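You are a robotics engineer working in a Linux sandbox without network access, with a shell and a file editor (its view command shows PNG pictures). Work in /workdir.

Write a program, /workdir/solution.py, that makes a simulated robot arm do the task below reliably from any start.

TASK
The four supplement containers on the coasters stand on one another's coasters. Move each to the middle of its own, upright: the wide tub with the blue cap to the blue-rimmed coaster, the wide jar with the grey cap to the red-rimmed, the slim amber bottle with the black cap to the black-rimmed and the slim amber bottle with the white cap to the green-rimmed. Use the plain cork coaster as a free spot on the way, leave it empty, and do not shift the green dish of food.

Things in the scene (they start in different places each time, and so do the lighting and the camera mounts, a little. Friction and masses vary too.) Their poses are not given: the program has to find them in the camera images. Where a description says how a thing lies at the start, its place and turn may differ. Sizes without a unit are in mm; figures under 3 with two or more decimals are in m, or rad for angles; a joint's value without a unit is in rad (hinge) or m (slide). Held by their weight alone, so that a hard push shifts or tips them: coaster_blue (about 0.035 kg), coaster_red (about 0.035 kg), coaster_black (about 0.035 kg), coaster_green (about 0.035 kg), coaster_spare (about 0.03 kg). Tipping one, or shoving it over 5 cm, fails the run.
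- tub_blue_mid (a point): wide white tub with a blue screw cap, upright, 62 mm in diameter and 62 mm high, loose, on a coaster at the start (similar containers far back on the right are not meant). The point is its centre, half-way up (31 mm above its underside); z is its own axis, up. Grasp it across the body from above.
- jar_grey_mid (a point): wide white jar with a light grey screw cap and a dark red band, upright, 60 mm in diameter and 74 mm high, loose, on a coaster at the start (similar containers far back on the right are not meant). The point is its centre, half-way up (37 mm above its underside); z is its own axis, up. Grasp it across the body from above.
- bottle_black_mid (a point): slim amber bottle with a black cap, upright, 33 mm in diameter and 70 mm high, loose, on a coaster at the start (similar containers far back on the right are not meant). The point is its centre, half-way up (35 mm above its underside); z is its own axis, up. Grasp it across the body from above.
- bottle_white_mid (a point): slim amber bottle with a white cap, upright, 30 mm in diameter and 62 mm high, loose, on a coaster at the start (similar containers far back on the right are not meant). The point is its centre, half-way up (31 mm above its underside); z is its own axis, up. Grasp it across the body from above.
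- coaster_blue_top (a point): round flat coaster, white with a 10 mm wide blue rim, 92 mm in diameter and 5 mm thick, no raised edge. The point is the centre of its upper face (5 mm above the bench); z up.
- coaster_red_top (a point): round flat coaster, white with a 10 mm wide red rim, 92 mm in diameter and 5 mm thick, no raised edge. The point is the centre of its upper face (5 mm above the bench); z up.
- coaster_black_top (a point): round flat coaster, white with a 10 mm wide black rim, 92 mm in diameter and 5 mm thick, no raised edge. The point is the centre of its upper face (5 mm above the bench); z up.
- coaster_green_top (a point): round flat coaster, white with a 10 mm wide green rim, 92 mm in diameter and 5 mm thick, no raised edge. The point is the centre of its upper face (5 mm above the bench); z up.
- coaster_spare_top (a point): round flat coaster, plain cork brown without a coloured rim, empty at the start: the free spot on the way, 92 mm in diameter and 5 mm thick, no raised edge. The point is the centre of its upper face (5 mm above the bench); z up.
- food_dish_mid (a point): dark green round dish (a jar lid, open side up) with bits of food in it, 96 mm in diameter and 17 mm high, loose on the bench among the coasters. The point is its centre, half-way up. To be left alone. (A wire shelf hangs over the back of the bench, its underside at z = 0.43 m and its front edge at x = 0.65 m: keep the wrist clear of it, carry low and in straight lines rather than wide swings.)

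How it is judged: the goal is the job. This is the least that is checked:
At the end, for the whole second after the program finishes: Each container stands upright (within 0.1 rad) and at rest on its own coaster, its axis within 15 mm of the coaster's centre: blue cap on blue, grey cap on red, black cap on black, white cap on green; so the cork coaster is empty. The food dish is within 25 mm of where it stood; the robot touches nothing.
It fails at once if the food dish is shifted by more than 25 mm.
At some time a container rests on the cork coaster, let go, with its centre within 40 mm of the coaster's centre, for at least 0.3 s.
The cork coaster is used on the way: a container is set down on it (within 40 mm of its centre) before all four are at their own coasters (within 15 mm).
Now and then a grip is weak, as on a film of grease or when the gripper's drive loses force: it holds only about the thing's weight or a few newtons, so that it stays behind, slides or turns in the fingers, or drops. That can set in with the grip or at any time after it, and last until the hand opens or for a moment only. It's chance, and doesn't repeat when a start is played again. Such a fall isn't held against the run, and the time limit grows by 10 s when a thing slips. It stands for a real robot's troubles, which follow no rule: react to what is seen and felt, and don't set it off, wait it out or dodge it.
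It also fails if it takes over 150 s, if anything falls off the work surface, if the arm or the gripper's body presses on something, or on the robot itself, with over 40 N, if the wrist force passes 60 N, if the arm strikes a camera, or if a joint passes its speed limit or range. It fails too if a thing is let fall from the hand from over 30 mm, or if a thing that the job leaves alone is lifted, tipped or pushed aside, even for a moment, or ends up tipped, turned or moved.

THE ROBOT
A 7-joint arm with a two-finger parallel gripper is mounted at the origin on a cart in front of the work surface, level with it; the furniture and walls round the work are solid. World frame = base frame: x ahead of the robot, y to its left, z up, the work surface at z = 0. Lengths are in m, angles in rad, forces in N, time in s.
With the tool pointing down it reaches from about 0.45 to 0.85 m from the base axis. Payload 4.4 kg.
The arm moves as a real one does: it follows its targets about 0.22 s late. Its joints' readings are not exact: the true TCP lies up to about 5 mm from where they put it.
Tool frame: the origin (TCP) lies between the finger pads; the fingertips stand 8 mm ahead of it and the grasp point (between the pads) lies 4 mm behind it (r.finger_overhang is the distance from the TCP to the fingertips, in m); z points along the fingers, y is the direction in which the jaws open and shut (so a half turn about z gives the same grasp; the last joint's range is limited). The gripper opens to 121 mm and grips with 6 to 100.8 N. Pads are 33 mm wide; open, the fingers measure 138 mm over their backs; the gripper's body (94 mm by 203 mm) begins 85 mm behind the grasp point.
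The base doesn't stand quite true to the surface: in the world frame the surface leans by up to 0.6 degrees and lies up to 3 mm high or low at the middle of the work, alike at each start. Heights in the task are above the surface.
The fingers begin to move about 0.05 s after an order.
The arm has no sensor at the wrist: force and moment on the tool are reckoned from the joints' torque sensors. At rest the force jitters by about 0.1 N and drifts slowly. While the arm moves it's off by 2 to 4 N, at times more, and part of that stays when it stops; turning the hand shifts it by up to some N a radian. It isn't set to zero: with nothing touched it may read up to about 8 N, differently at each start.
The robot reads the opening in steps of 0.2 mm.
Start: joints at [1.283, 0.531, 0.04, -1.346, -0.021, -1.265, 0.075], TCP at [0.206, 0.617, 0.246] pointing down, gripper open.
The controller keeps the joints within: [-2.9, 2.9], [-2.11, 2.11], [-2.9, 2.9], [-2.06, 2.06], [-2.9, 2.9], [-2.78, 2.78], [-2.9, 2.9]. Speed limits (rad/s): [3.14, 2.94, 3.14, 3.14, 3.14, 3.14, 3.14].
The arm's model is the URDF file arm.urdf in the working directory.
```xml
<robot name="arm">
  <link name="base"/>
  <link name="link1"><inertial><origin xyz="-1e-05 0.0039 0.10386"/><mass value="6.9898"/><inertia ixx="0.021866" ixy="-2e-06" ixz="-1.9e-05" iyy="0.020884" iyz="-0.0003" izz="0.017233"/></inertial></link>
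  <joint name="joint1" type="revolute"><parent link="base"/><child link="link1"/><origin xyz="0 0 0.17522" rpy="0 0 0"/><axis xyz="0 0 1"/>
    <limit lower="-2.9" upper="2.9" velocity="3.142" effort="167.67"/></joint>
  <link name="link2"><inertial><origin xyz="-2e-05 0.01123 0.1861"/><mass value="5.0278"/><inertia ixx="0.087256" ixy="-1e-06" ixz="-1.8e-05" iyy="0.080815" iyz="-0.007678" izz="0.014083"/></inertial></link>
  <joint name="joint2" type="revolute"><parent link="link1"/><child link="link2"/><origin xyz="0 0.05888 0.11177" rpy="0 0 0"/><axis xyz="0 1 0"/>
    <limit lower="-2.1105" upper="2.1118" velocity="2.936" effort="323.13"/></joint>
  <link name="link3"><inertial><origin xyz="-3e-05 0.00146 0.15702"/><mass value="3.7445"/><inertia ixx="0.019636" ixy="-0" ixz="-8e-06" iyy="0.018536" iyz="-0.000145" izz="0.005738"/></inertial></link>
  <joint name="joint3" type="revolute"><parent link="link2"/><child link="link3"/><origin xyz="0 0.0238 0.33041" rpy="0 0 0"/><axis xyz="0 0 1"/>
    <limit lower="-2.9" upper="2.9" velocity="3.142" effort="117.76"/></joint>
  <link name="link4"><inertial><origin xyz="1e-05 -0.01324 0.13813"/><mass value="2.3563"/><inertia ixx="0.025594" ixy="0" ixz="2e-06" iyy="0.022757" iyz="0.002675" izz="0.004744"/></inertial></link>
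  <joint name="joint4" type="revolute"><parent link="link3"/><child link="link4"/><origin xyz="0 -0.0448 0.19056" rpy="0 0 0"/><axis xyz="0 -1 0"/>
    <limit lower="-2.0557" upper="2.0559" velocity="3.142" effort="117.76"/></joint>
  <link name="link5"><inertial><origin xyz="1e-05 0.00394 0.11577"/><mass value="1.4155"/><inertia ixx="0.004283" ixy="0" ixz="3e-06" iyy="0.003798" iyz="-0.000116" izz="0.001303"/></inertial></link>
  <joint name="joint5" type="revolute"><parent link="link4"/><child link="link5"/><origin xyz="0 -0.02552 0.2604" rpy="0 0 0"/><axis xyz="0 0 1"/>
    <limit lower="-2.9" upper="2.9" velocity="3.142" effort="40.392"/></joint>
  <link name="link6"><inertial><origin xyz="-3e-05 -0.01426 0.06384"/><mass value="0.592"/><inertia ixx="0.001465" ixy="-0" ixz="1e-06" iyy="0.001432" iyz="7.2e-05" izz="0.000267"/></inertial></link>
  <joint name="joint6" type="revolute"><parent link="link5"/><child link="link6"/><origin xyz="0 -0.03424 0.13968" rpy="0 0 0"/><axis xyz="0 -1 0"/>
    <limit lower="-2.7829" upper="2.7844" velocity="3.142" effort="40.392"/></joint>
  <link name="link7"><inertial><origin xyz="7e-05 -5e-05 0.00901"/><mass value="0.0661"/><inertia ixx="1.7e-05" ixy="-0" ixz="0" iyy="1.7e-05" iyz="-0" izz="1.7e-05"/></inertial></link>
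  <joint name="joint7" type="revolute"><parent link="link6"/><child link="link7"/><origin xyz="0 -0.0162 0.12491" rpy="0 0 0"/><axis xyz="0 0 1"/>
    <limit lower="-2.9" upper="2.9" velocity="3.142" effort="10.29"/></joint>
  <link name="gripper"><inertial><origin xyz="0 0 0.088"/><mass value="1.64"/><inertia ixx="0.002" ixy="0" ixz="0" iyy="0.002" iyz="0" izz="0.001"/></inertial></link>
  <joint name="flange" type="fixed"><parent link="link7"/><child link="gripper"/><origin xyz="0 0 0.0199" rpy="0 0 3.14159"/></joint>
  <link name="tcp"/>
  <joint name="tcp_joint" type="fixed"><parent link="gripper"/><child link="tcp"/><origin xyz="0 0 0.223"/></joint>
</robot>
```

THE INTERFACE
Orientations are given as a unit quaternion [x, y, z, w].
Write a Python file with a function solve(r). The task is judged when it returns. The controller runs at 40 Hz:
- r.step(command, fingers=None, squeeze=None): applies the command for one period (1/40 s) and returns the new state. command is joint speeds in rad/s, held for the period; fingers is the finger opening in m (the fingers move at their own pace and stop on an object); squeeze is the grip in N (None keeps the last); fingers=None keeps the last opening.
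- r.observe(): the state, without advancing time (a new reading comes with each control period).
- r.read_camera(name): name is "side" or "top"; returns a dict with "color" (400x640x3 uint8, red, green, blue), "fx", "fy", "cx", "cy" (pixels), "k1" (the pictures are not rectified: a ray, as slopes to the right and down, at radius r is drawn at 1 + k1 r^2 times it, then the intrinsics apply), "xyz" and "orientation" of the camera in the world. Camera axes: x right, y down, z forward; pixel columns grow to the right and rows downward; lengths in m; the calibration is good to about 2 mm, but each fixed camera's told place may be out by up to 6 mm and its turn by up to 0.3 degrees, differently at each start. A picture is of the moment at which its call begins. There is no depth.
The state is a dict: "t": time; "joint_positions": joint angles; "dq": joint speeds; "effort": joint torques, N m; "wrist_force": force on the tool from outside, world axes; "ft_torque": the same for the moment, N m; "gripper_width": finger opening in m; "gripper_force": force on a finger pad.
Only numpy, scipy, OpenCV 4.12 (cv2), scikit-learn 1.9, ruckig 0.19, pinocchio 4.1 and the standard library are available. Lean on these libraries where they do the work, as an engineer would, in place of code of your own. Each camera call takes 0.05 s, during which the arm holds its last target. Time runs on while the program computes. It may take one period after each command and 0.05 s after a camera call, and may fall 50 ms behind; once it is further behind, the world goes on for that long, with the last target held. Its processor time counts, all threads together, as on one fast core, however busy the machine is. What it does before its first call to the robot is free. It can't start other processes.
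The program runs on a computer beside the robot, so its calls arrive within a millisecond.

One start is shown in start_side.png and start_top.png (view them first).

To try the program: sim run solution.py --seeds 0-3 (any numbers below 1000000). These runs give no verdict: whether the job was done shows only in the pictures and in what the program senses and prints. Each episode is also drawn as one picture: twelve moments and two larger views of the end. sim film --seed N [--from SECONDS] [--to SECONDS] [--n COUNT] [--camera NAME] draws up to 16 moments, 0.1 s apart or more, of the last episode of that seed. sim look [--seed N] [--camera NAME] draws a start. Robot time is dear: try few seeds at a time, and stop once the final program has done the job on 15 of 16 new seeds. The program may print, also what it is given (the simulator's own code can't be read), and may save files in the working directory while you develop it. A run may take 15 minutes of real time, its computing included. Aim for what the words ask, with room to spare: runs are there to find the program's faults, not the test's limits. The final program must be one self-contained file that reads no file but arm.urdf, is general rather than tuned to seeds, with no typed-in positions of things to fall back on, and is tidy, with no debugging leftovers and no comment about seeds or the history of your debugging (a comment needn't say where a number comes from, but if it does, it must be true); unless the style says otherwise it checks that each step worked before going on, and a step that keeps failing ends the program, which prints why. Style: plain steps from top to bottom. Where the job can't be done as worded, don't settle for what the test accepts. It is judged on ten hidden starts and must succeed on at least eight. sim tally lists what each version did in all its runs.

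View /workdir/start_side.png

View /workdir/start_top.png

```bash
cd /workdir; ls -la; sim --help; nproc; python -V
```

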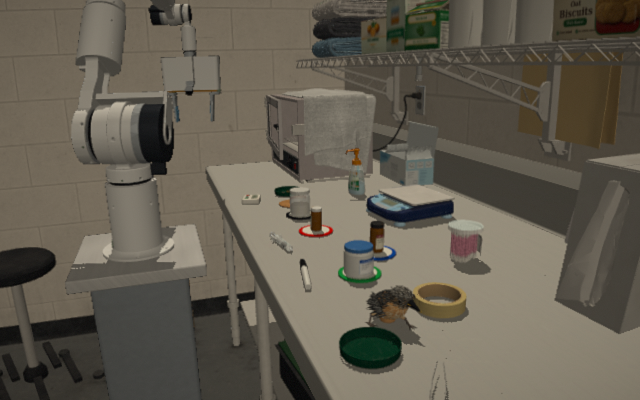

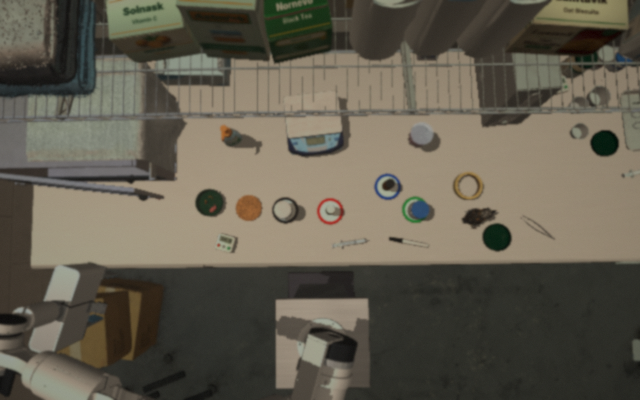

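```text
total 628
drwxr-xr-x  3 agent agent   4096 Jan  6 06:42 .
drwxr-xr-x 23 root  root    4096 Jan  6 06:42 ..
-rw-r--r--  1 agent agent   3484 Jan  1  1970 arm.urdf
drwxr-xr-x  2 agent agent   4096 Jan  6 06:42 pics
-rw-r--r--  1 agent agent 312366 Jan  1  1970 start_side.png
-rw-r--r--  1 agent agent 311006 Jan  1  1970 start_top.png
usage: sim [-h] {run,look,film,tally} ...

positional arguments:
  {run,look,film,tally}

options:
  -h, --help            show this help message and exit
4
Python 3.13.15
```

```bash
cd /workdir; sim run --help; sim look --help; sim film --help; ls pics
mkdir -p dev; cat > grab.py <<'E'
import numpy as np, pickle, time, os
def solve(r):
    s=r.observe(); print(s); print([a for a in dir(r) if not a.startswith('_')], r.finger_overhang)
    out={}
    for n in ('top','side'):
        out[n]=[r.read_camera(n) for _ in range(4)]
        print({k:v for k,v in out[n][0].items() if k!='color'})
    k=len(os.listdir('dev'))
    pickle.dump(out,open('dev/g_%d.pkl'%int(time.time()*1000),'wb'))
E
sim run grab.py --seeds 0-7; ls dev
```

```text
usage: sim run [-h] [--seeds SEEDS] [--film] program

positional arguments:
  program

options:
  -h, --help     show this help message and exit
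  --seeds SEEDS
  --film
usage: sim look [-h] [--seed SEED] [--camera CAMERA]

options:
  -h, --help       show this help message and exit
  --seed SEED
  --camera CAMERA
usage: sim film [-h] [--seed SEED] [--from START] [--to STOP] [--n N]
                [--camera CAMERA]

options:
  -h, --help       show this help message and exit
  --seed SEED
  --from START
  --to STOP
  --n N
  --camera CAMERA
seed 0: ran (1.7 s)
  peaks (forces smoothed over 0.04 s; joint_speed as a share of its limit): {'wrist_N': 0.03, 'joint_speed': 0.0}
  printed:
    {'t': 0.0, 'joint_positions': array([ 1.28329425,  0.53120829,  0.04037116, -1.34648275, -0.02127239,
           -1.26500832,  0.07540446]), 'dq': array([-0.00152566, -0.00085895, -0.00119752, -0.00011481,  0.0011817 ,
            0.00236133,  0.00041446]), 'effort': array([  1.10084659, -54.08724145,  -1.76039949,  17.22881099,
            -0.60569984,  -1.15464912,  -0.1980738 ]), 'wrist_force': array([ 2.41551188,  3.41405798, -5.64017641]), 'ft_torque': array([ 0.42120316, -0.63637342, -0.20602696]), 'gripper_force': 0.0, 'gripper_width': 0.12112}
    ['MotionError', 'finger_overhang', 'observe', 'read_camera', 'step'] 0.008
    {'fx': 400.1026755596248, 'fy': 400.1026755596248, 'cx': 314.36902678365027, 'cy': 206.5889629991927, 'k1': -0.01979069819795102, 'xyz': array([0.38420099, 0.02398566, 1.37394894]), 'orientation': array([ 0.70758329, -0.70583528,  0.02118477, -0.02595476])}
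    {'fx': 484.80148672164984, 'fy': 484.80148672164984, 'cx': 316.42864981914903, 'cy': 195.26416379653065, 'k1': -0.08808573070238479, 'xyz': array([ 0.06878122, -1.1987635 ,  0.40418551]), 'orientation': array([ 0.78260114, -0.13139721,  0.08731331, -0.60220148])}
seed 1: ran (1.7 s)
  peaks (forces smoothed over 0.04 s; joint_speed as a share of its limit): {'wrist_N': 0.03, 'joint_speed': 0.0}
  printed:
    {'t': 0.0, 'joint_positions': array([ 1.28329716,  0.53121097,  0.0403671 , -1.34648565, -0.02127157,
           -1.26500061,  0.0753987 ]), 'dq': array([-0.00129316, -0.00026849,  0.00183587,  0.00126063,  0.00138128,
            0.00115449,  0.00086997]), 'effort': array([  1.2721808 , -50.744726  ,  -1.07735435,  18.51379249,
            -1.0711954 ,   0.76694284,  -0.20327448]), 'wrist_force': array([ 0.16899053, -4.13066462, -1.47802959]), 'ft_torque': array([-0.20228965,  0.06028138, -0.20692311]), 'gripper_force': 0.0, 'gripper_width': 0.12112}
    ['MotionError', 'finger_overhang', 'observe', 'read_camera', 'step'] 0.008
    {'fx': 400.1026755596248, 'fy': 400.1026755596248, 'cx': 314.36902678365027, 'cy': 206.5889629991927, 'k1': -0.01979069819795102, 'xyz': array([0.38399326, 0.01333216, 1.36937701]), 'orientation': array([-0.7000715 ,  0.71376252, -0.0141353 ,  0.01559368])}
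    {'fx': 484.80148672164984, 'fy': 484.80148672164984, 'cx': 316.42864981914903, 'cy': 195.26416379653065, 'k1': -0.08808573070238479, 'xyz': array([ 0.08628115, -1.19396237,  0.42749032]), 'orientation': array([ 0.79412123, -0.12434815,  0.08620933, -0.58862293])}
seed 2: ran (1.7 s)
  peaks (forces smoothed over 0.04 s; joint_speed as a share of its limit): {'wrist_N': 0.03, 'joint_speed': 0.0}
  printed:
    {'t': 0.0, 'joint_positions': array([ 1.28330109,  0.53121107,  0.04036897, -1.34648302, -0.02127474,
           -1.26499827,  0.07540064]), 'dq': array([ 0.00105539,  0.00036587,  0.00107204, -0.00127392,  0.00118501,
            0.00034323,  0.0003785 ]), 'effort': array([ 2.32724064e-01, -5.33368489e+01, -2.46547611e+00,  1.87597731e+01,
           -1.66836431e+00, -6.02737994e-04, -6.64082986e-02]), 'wrist_force': array([-0.19158531, -0.85385902, -5.07335902]), 'ft_torque': array([ 0.19405609,  0.35052786, -0.06759731]), 'gripper_force': 0.0, 'gripper_width': 0.12112}
    ['MotionError', 'finger_overhang', 'observe', 'read_camera', 'step'] 0.008
    {'fx': 400.1026755596248, 'fy': 400.1026755596248, 'cx': 314.36902678365027, 'cy': 206.5889629991927, 'k1': -0.01979069819795102, 'xyz': array([0.37016312, 0.00557158, 1.39813457]), 'orientation': array([-0.6961207 ,  0.71718561, -0.01838183,  0.02688651])}
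    {'fx': 484.80148672164984, 'fy': 484.80148672164984, 'cx': 316.42864981914903, 'cy': 195.26416379653065, 'k1': -0.08808573070238479, 'xyz': array([ 0.09137767, -1.19897469,  0.42255419]), 'orientation': array([ 0.78325822, -0.12475257,  0.08561864, -0.60300316])}
seed 3: ran (1.7 s)
  peaks (forces smoothed over 0.04 s; joint_speed as a share of its limit): {'wrist_N': 0.03, 'joint_speed': 0.0}
  printed:
    {'t': 0.0, 'joint_positions': array([ 1.28329826,  0.53121054,  0.04036606, -1.34648335, -0.02126764,
           -1.26500214,  0.07540156]), 'dq': array([ 0.00022547,  0.00067967, -0.00019453, -0.00090374,  0.00041472,
           -0.00101976,  0.00017116]), 'effort': array([ 1.21090230e+00, -4.95077694e+01, -1.31436038e+00,  1.57842003e+01,
           -6.18344975e-01, -2.84556434e-01, -4.89937241e-02]), 'wrist_force': array([1.87776675, 0.57515395, 1.31351026]), 'ft_torque': array([ 0.08221437, -0.14948651, -0.05935868]), 'gripper_force': 0.0, 'gripper_width': 0.12112}
    ['MotionError', 'finger_overhang', 'observe', 'read_camera', 'step'] 0.008
    {'fx': 400.1026755596248, 'fy': 400.1026755596248, 'cx': 314.36902678365027, 'cy': 206.5889629991927, 'k1': -0.01979069819795102, 'xyz': array([0.38543134, 0.00518689, 1.39310221]), 'orientation': array([-0.70234712,  0.71137686, -0.013726  ,  0.02151943])}
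    {'fx': 484.80148672164984, 'fy': 484.80148672164984, 'cx': 316.42864981914903, 'cy': 195.26416379653065, 'k1': -0.08808573070238479, 'xyz': array([ 0.06834216, -1.20140394,  0.41914906]), 'orientation': array([ 0.79120904, -0.11302684,  0.10336762, -0.59205432])}
seed 4: ran (1.7 s)
  peaks (forces smoothed over 0.04 s; joint_speed as a share of its limit): {'wrist_N': 0.03, 'joint_speed': 0.0}
  printed:
    {'t': 0.0, 'joint_positions': array([ 1.28329785,  0.53121109,  0.04036815, -1.34648101, -0.02127096,
           -1.26500234,  0.07539523]), 'dq': array([-0.00039542, -0.00090652, -0.00061069,  0.00026016,  0.00102451,
           -0.00037085,  0.00016704]), 'effort': array([ -2.67038851, -51.0088018 ,  -4.40377012,  18.1145918 ,
            -2.65757675,   0.58894116,  -0.30761397]), 'wrist_force': array([-5.3341695 , -0.97621568, -1.30881442]), 'ft_torque': array([-0.07115634,  0.83140712, -0.29826202]), 'gripper_force': 0.0, 'gripper_width': 0.12112}
    ['MotionError', 'finger_overhang', 'observe', 'read_camera', 'step'] 0.008
    {'fx': 400.1026755596248, 'fy': 400.1026755596248, 'cx': 314.36902678365027, 'cy': 206.5889629991927, 'k1': -0.01979069819795102, 'xyz': array([0.3861954 , 0.01156678, 1.36596796]), 'orientation': array([-0.6949299 ,  0.71825501, -0.02403475,  0.02458671])}
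    {'fx': 484.80148672164984, 'fy': 484.80148672164984, 'cx': 316.42864981914903, 'cy': 195.26416379653065, 'k1': -0.08808573070238479, 'xyz': array([ 0.07529634, -1.19269646,  0.42802388]), 'orientation': array([ 0.78824977, -0.11754093,  0.10266636, -0.59523613])}
seed 5: ran (1.7 s)
  peaks (forces smoothed over 0.04 s; joint_speed as a share of its limit): {'wrist_N': 0.03, 'joint_speed': 0.0}
  printed:
    {'t': 0.0, 'joint_positions': array([ 1.28329848,  0.531208  ,  0.04036739, -1.3464878 , -0.02127041,
           -1.26500601,  0.07539435]), 'dq': array([-0.00071556, -0.00160984,  0.00060271, -0.0001396 ,  0.00111554,
           -0.00205763, -0.00075478]), 'effort': array([  0.30933906, -51.25006642,  -1.6151961 ,  19.03506528,
            -0.23304682,   1.53029592,   0.76589848]), 'wrist_force': array([ 0.27018065, -3.82966308, -0.93360854]), 'ft_torque': array([-1.12626471, -0.26274617,  0.76093238]), 'gripper_force': 0.0, 'gripper_width': 0.12112}
    ['MotionError', 'finger_overhang', 'observe', 'read_camera', 'step'] 0.008
    {'fx': 400.1026755596248, 'fy': 400.1026755596248, 'cx': 314.36902678365027, 'cy': 206.5889629991927, 'k1': -0.01979069819795102, 'xyz': array([0.36050838, 0.01150588, 1.39588585]), 'orientation': array([-0.69947844,  0.71366947, -0.02466054,  0.02824286])}
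    {'fx': 484.80148672164984, 'fy': 484.80148672164984, 'cx': 316.42864981914903, 'cy': 195.26416379653065, 'k1': -0.08808573070238479, 'xyz': array([ 0.09728708, -1.20404053,  0.41332642]), 'orientation': array([ 0.78600754, -0.11805174,  0.07842579, -0.60175189])}
seed 6: ran (1.7 s)
  peaks (forces smoothed over 0.04 s; joint_speed as a share of its limit): {'wrist_N': 0.03, 'joint_speed': 0.0}
  printed:
    {'t': 0.0, 'joint_positions': array([ 1.28329399,  0.53120752,  0.04036728, -1.3464846 , -0.02127571,
           -1.26499877,  0.07539939]), 'dq': array([ 0.00016909, -0.00103099, -0.00038814,  0.00037776,  0.00073832,
           -0.00046799,  0.00031761]), 'effort': array([ -1.9825587 , -50.19162361,  -4.17776367,  14.76370076,
            -1.48025861,  -1.27816312,   0.30153328]), 'wrist_force': array([-1.27485808,  4.93317507,  0.44758113]), 'ft_torque': array([0.66807204, 0.14575018, 0.30139272]), 'gripper_force': 0.0, 'gripper_width': 0.12112}
    ['MotionError', 'finger_overhang', 'observe', 'read_camera', 'step'] 0.008
    {'fx': 400.1026755596248, 'fy': 400.1026755596248, 'cx': 314.36902678365027, 'cy': 206.5889629991927, 'k1': -0.01979069819795102, 'xyz': array([ 0.36828548, -0.00722462,  1.39665816]), 'orientation': array([ 0.71503547, -0.69837949,  0.0175948 , -0.02609197])}
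    {'fx': 484.80148672164984, 'fy': 484.80148672164984, 'cx': 316.42864981914903, 'cy': 195.26416379653065, 'k1': -0.08808573070238479, 'xyz': array([ 0.07154335, -1.20402227,  0.42837272]), 'orientation': array([ 0.78960234, -0.11842787,  0.09369366, -0.59474741])}
seed 7: ran (1.7 s)
  peaks (forces smoothed over 0.04 s; joint_speed as a share of its limit): {'wrist_N': 0.03, 'joint_speed': 0.0}
  printed:
    {'t': 0.0, 'joint_positions': array([ 1.28329505,  0.53121119,  0.04036666, -1.34648892, -0.02127094,
           -1.26500506,  0.07539924]), 'dq': array([ 1.36247275e-04, -6.09169593e-05,  1.42398380e-03, -1.02601390e-03,
            1.00060892e-03,  5.69651580e-04, -4.28355187e-04]), 'effort': array([ 1.48958592e+00, -4.99322100e+01, -8.40103114e-01,  1.77254768e+01,
           -5.99266337e-01,  7.39229366e-01,  2.17608317e-02]), 'wrist_force': array([ 1.11366564, -3.39154313,  0.22941752]), 'ft_torque': array([-0.37757568, -0.11920097,  0.02269864]), 'gripper_force': 0.0, 'gripper_width': 0.12112}
    ['MotionError', 'finger_overhang', 'observe', 'read_camera', 'step'] 0.008
    {'fx': 400.1026755596248, 'fy': 400.1026755596248, 'cx': 314.36902678365027, 'cy': 206.5889629991927, 'k1': -0.01979069819795102, 'xyz': array([0.38532471, 0.02228431, 1.3661761 ]), 'orientation': array([-0.70138938,  0.71230457, -0.02377079,  0.01049216])}
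    {'fx': 484.80148672164984, 'fy': 484.80148672164984, 'cx': 316.42864981914903, 'cy': 195.26416379653065, 'k1': -0.08808573070238479, 'xyz': array([ 0.07060153, -1.21773164,  0.39829369]), 'orientation': array([ 0.78264879, -0.10972243,  0.09880605, -0.60469763])}
8 run
g_1799217757892.pkl
g_1799217758206.pkl
g_1799217758345.pkl
g_1799217758390.pkl
g_1799217768274.pkl
g_1799217768592.pkl
g_1799217768603.pkl
g_1799217769484.pkl
```

```bash
cd /workdir; cat > v.py <<'E'
import numpy as np,pickle,glob,cv2
fs=sorted(glob.glob('dev/g_*.pkl'))
T=[];S=[]
for f in fs:
    d=pickle.load(open(f,'rb')); print(d['top'][0]['xyz'], np.std([c['color'].astype(float) for c in d['top']],axis=0).mean())
    T.append(cv2.resize(d['top'][0]['color'][140:270,170:490],None,fx=3,fy=3,interpolation=cv2.INTER_CUBIC))
    S.append(cv2.resize(d['side'][0]['color'][160:320,220:460],None,fx=3,fy=3,interpolation=cv2.INTER_CUBIC))
cv2.imwrite('dev/T.png',np.vstack([np.hstack(T[i:i+2]) for i in range(0,8,2)])[...,::-1])
cv2.imwrite('dev/S.png',np.vstack([np.hstack(S[i:i+2]) for i in range(0,8,2)])[...,::-1])
E
python v.py; ls pics
```

View /workdir/dev/T.png

View /workdir/dev/S.png

```text
[0.38420099 0.02398566 1.37394894] 0.6895050228299976
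[0.38399326 0.01333216 1.36937701] 0.6979224533732994
[0.38543134 0.00518689 1.39310221] 0.6913554214097426
[0.37016312 0.00557158 1.39813457] 0.7017224146304708
[ 0.36828548 -0.00722462  1.39665816] 0.7149721631154298
[0.3861954  0.01156678 1.36596796] 0.6965070887488956
[0.36050838 0.01150588 1.39588585] 0.7043785721335553
[0.38532471 0.02228431 1.3661761 ] 0.7233763721218716
```

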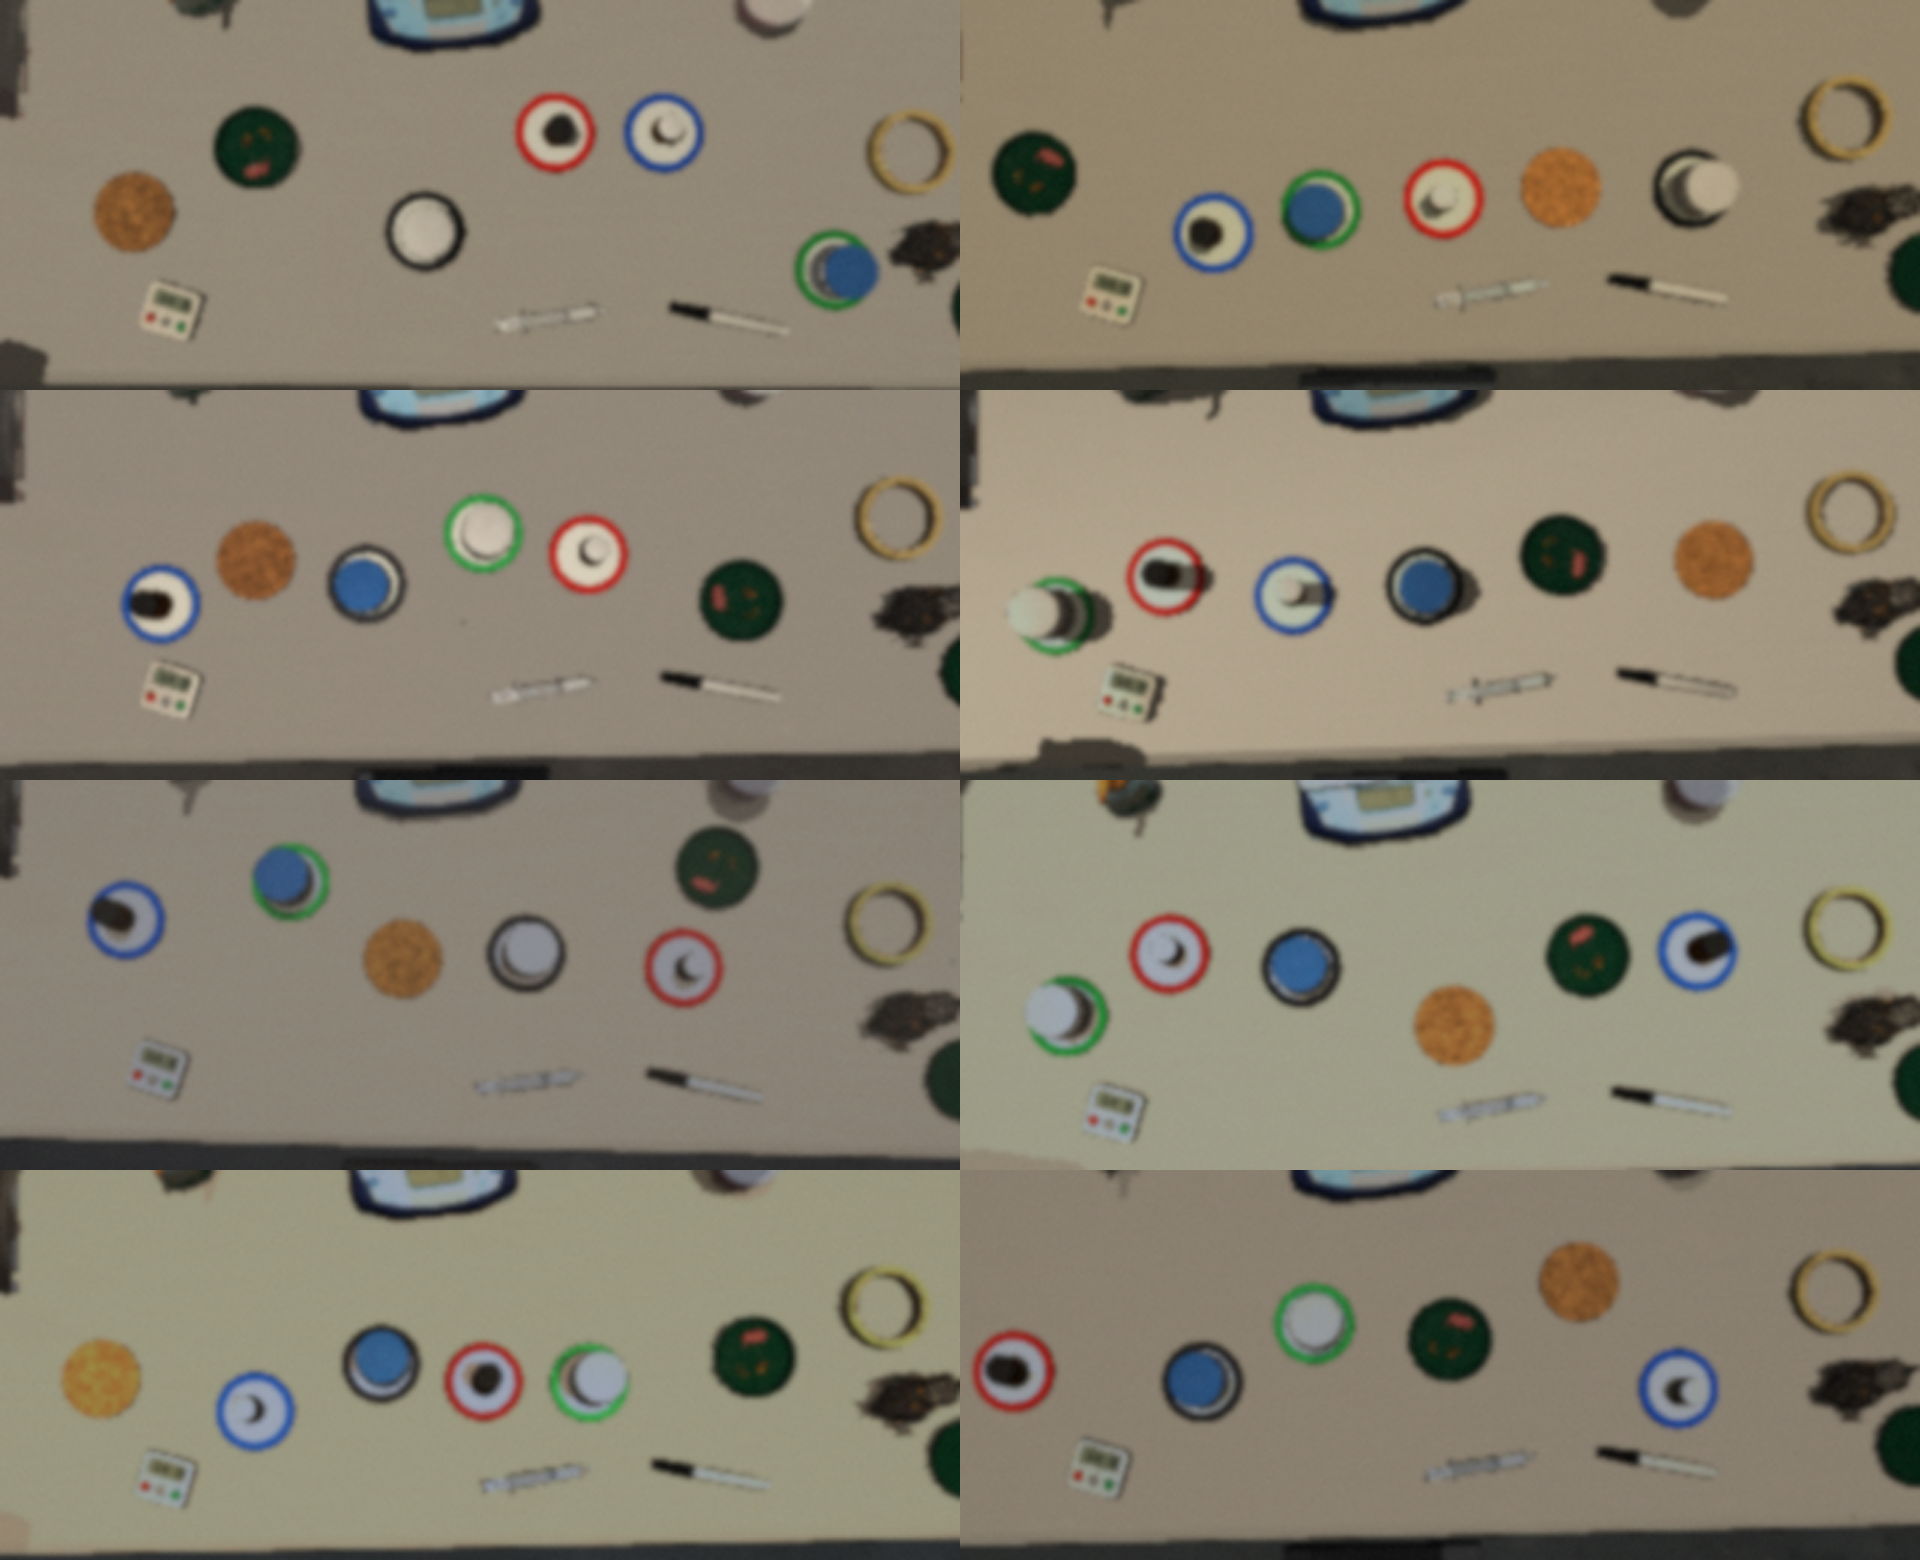

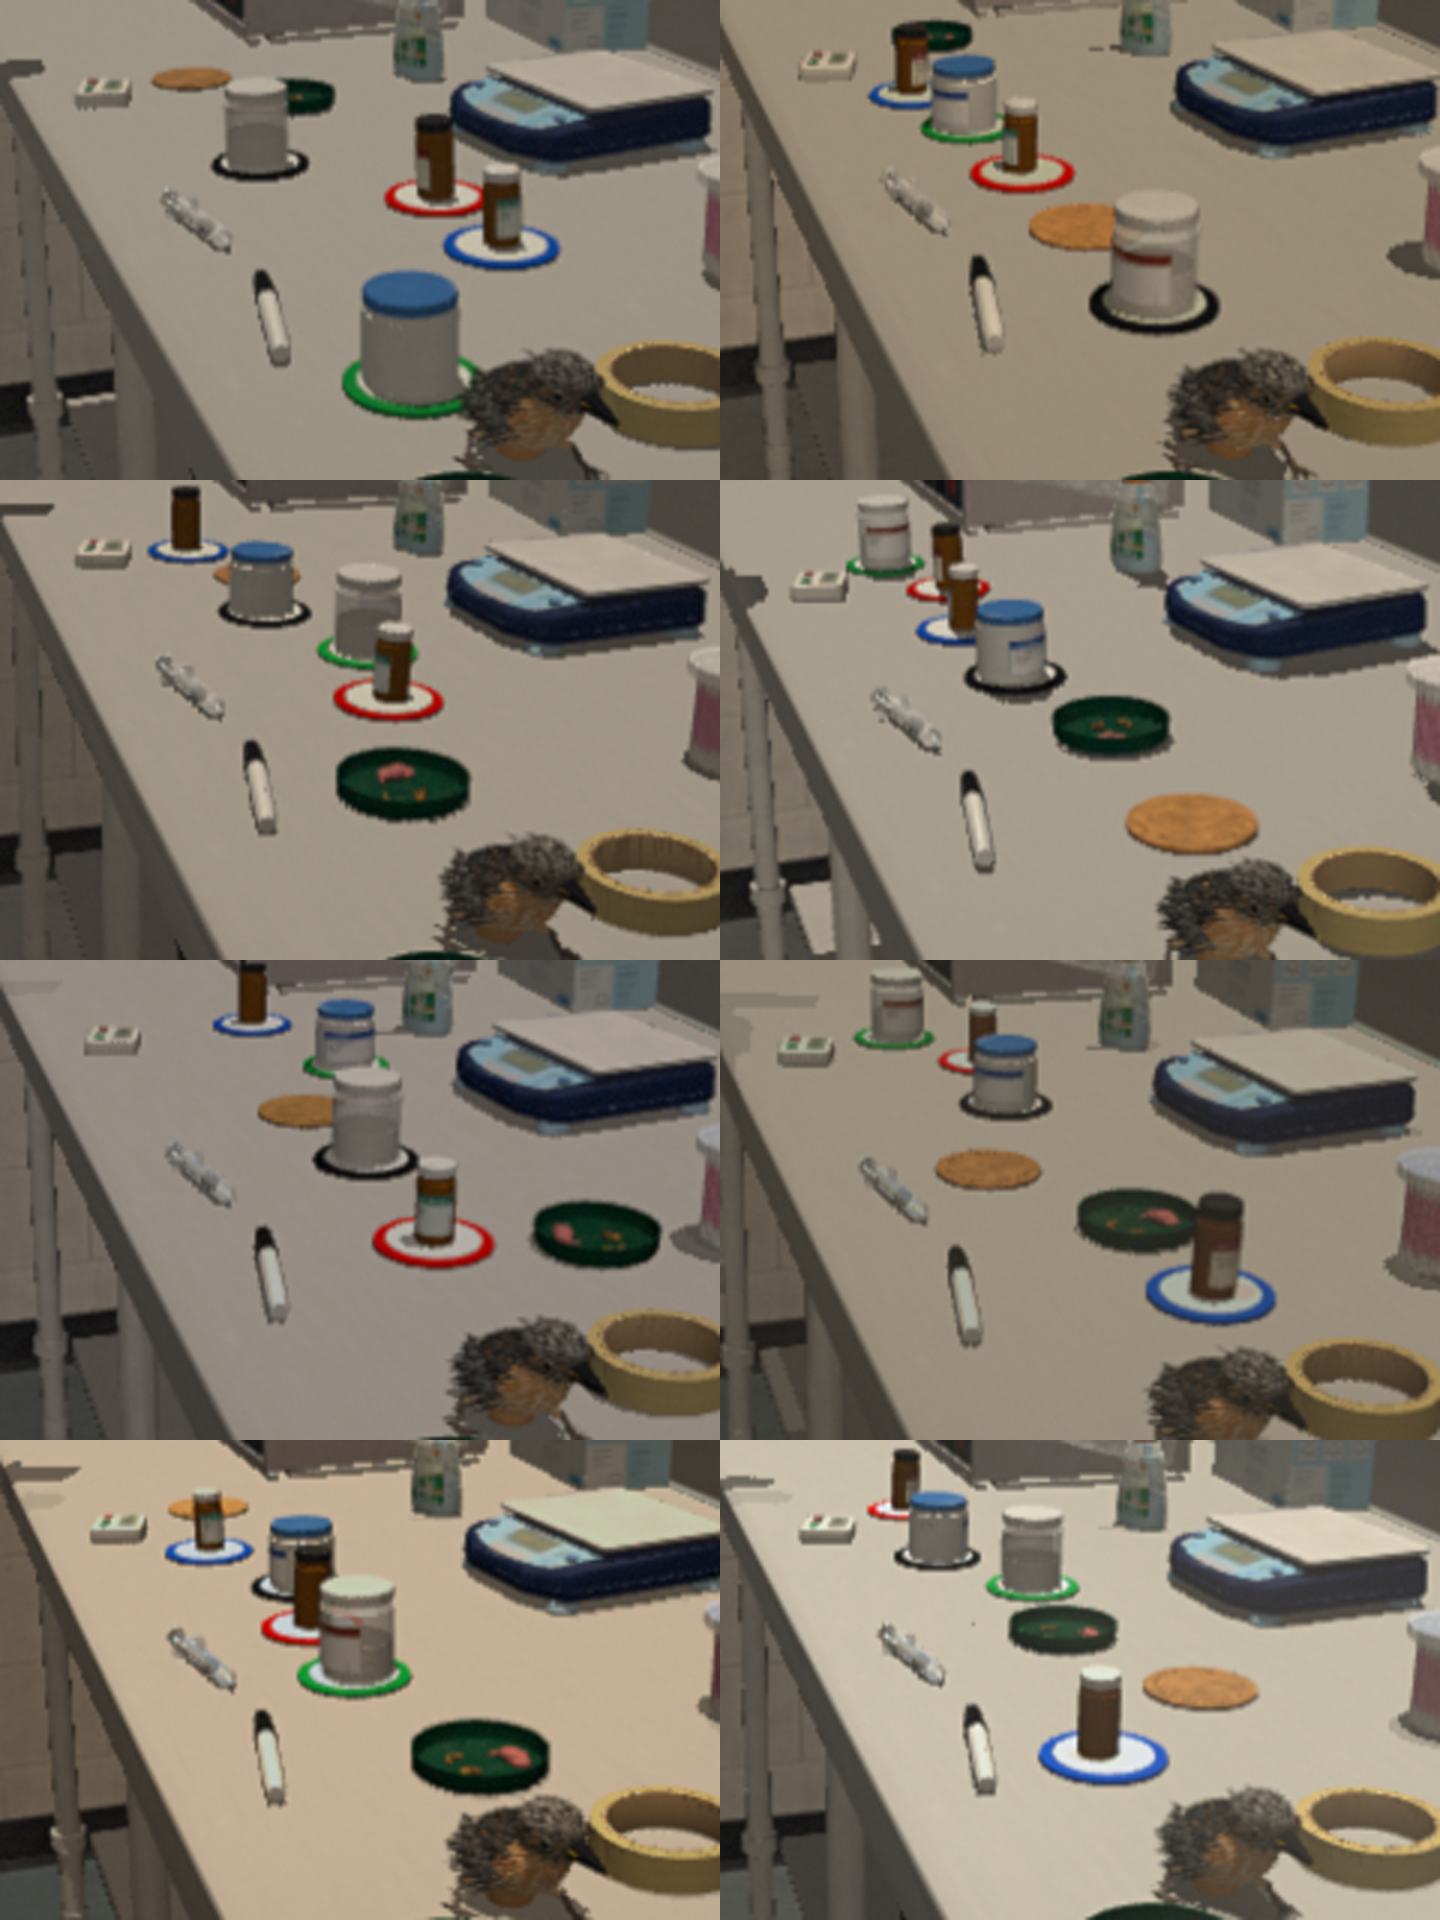

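```bash
cd /workdir; cat > v2.py <<'E'
import numpy as np,pickle,glob,cv2
from scipy.spatial.transform import Rotation as Rot
def proj(c,P):
    p=(P-c['xyz'])@Rot.from_quat(c['orientation']).as_matrix()
    s=p[...,:2]/p[...,2:]; s=s*(1+c['k1']*(s**2).sum(-1,keepdims=True))
    return s*[c['fx'],c['fy']]+[c['cx'],c['cy']]
fs=sorted(glob.glob('dev/g_*.pkl'))
X,Y=np.meshgrid(np.arange(0.85,0.25,-.001),np.arange(.6,-.6,-.001),indexing='ij')
R=[]
for f in fs:
    d=pickle.load(open(f,'rb'));c=d['top'][0]
    uv=proj(c,np.dstack([X,Y,0*X+.005])).astype('f4')
    R.append(cv2.remap(c['color'],uv[...,0],uv[...,1],cv2.INTER_CUBIC))
im=np.vstack([np.min(R,0),np.median(R,0).astype('u1')]).copy()
for k in (0,600):
  for x in np.arange(.3,.85,.1): cv2.line(im,(0,k+int((.85-x)*1000)),(1200,k+int((.85-x)*1000)),(255,255,0));cv2.putText(im,'%.1f'%x,(0,k+int((.85-x)*1000)),0,.5,(255,255,0))
  for y in np.arange(-.5,.6,.1): cv2.line(im,(int((.6-y)*1000),k),(int((.6-y)*1000),k+600),(255,255,0));cv2.putText(im,'%.1f'%y,(int((.6-y)*1000),k+20),0,.5,(255,255,0))
cv2.imwrite('dev/R.png',im[...,::-1])
import pinocchio as pin
m=pin.buildModelFromUrdf('arm.urdf');D=m.createData();fid=m.getFrameId('tcp')
q=np.array([1.283, 0.531, 0.04, -1.346, -0.021, -1.265, 0.075]);pin.framesForwardKinematics(m,D,q);print(D.oMf[fid])
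for x,z in [(.36,.04),(.4,.04),(.42,.04),(.45,.04),(.5,.04),(.6,.04),(.4,.13),(.42,.13),(.45,.13),(.6,.13)]:
    q=np.array([0, 0.531, 0.0, -1.346, -0.0, -1.265, 0.])
    T=pin.SE3(np.diag([1.,-1,-1]),np.array([x,0,z]))
    for i in range(100):
        pin.framesForwardKinematics(m,D,q);M=D.oMf[fid]
        e=np.r_[T.translation-M.translation,pin.log3(T.rotation@M.rotation.T)]
        J=pin.computeFrameJacobian(m,D,q,fid,pin.LOCAL_WORLD_ALIGNED);J[:,2]=0
        q=q+.5*np.linalg.pinv(J)@e
    print(x,z,q.round(2),[D.oMi[j].translation.round(2) for j in (4,5,6)])
E
python v2.py
```

View /workdir/dev/R.png

```text
  R =
     0.31644     0.948613 -0.000217643
    0.948613     -0.31644  6.18374e-05
-1.02111e-05 -0.000226027           -1
  p = 0.205739 0.616457 0.246535

0.36 0.04 [ 0.11  0.38 -0.   -2.34  0.   -0.43  0.11] [array([0.19, 0.06, 0.77]), array([0.3 , 0.04, 0.53]), array([0.36, 0.02, 0.41])]
0.4 0.04 [ 0.1   0.42 -0.   -2.24  0.   -0.48  0.1 ] [array([0.21, 0.06, 0.76]), array([0.33, 0.04, 0.53]), array([0.4 , 0.02, 0.41])]
0.42 0.04 [ 0.09  0.44 -0.   -2.19  0.   -0.51  0.09] [array([0.22, 0.06, 0.76]), array([0.35, 0.04, 0.53]), array([0.42, 0.02, 0.41])]
0.45 0.04 [ 0.08  0.48 -0.   -2.12  0.   -0.55  0.08] [array([0.24, 0.06, 0.75]), array([0.37, 0.04, 0.53]), array([0.45, 0.02, 0.41])]
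0.5 0.04 [ 0.08  0.54 -0.   -1.99  0.   -0.62  0.08] [array([0.26, 0.06, 0.73]), array([0.42, 0.04, 0.52]), array([0.5 , 0.02, 0.41])]
0.6 0.04 [ 0.06  0.67 -0.   -1.71  0.   -0.76  0.06] [array([0.32, 0.06, 0.7 ]), array([0.5 , 0.04, 0.51]), array([0.6 , 0.02, 0.41])]
0.4 0.13 [ 0.1   0.25 -0.   -2.15  0.   -0.74  0.1 ] [array([0.12, 0.05, 0.79]), array([0.3 , 0.04, 0.6 ]), array([0.4 , 0.02, 0.5 ])]
0.42 0.13 [ 0.09  0.28 -0.   -2.1   0.   -0.76  0.09] [array([0.14, 0.05, 0.79]), array([0.32, 0.04, 0.6 ]), array([0.42, 0.02, 0.5 ])]
0.45 0.13 [ 0.08  0.32 -0.   -2.03  0.   -0.78  0.08] [array([0.16, 0.05, 0.78]), array([0.35, 0.04, 0.6 ]), array([0.45, 0.02, 0.5 ])]
0.6 0.13 [ 0.06  0.55 -0.   -1.64  0.   -0.95  0.06] [array([0.27, 0.06, 0.73]), array([0.48, 0.04, 0.58]), array([0.6 , 0.02, 0.5 ])]
```

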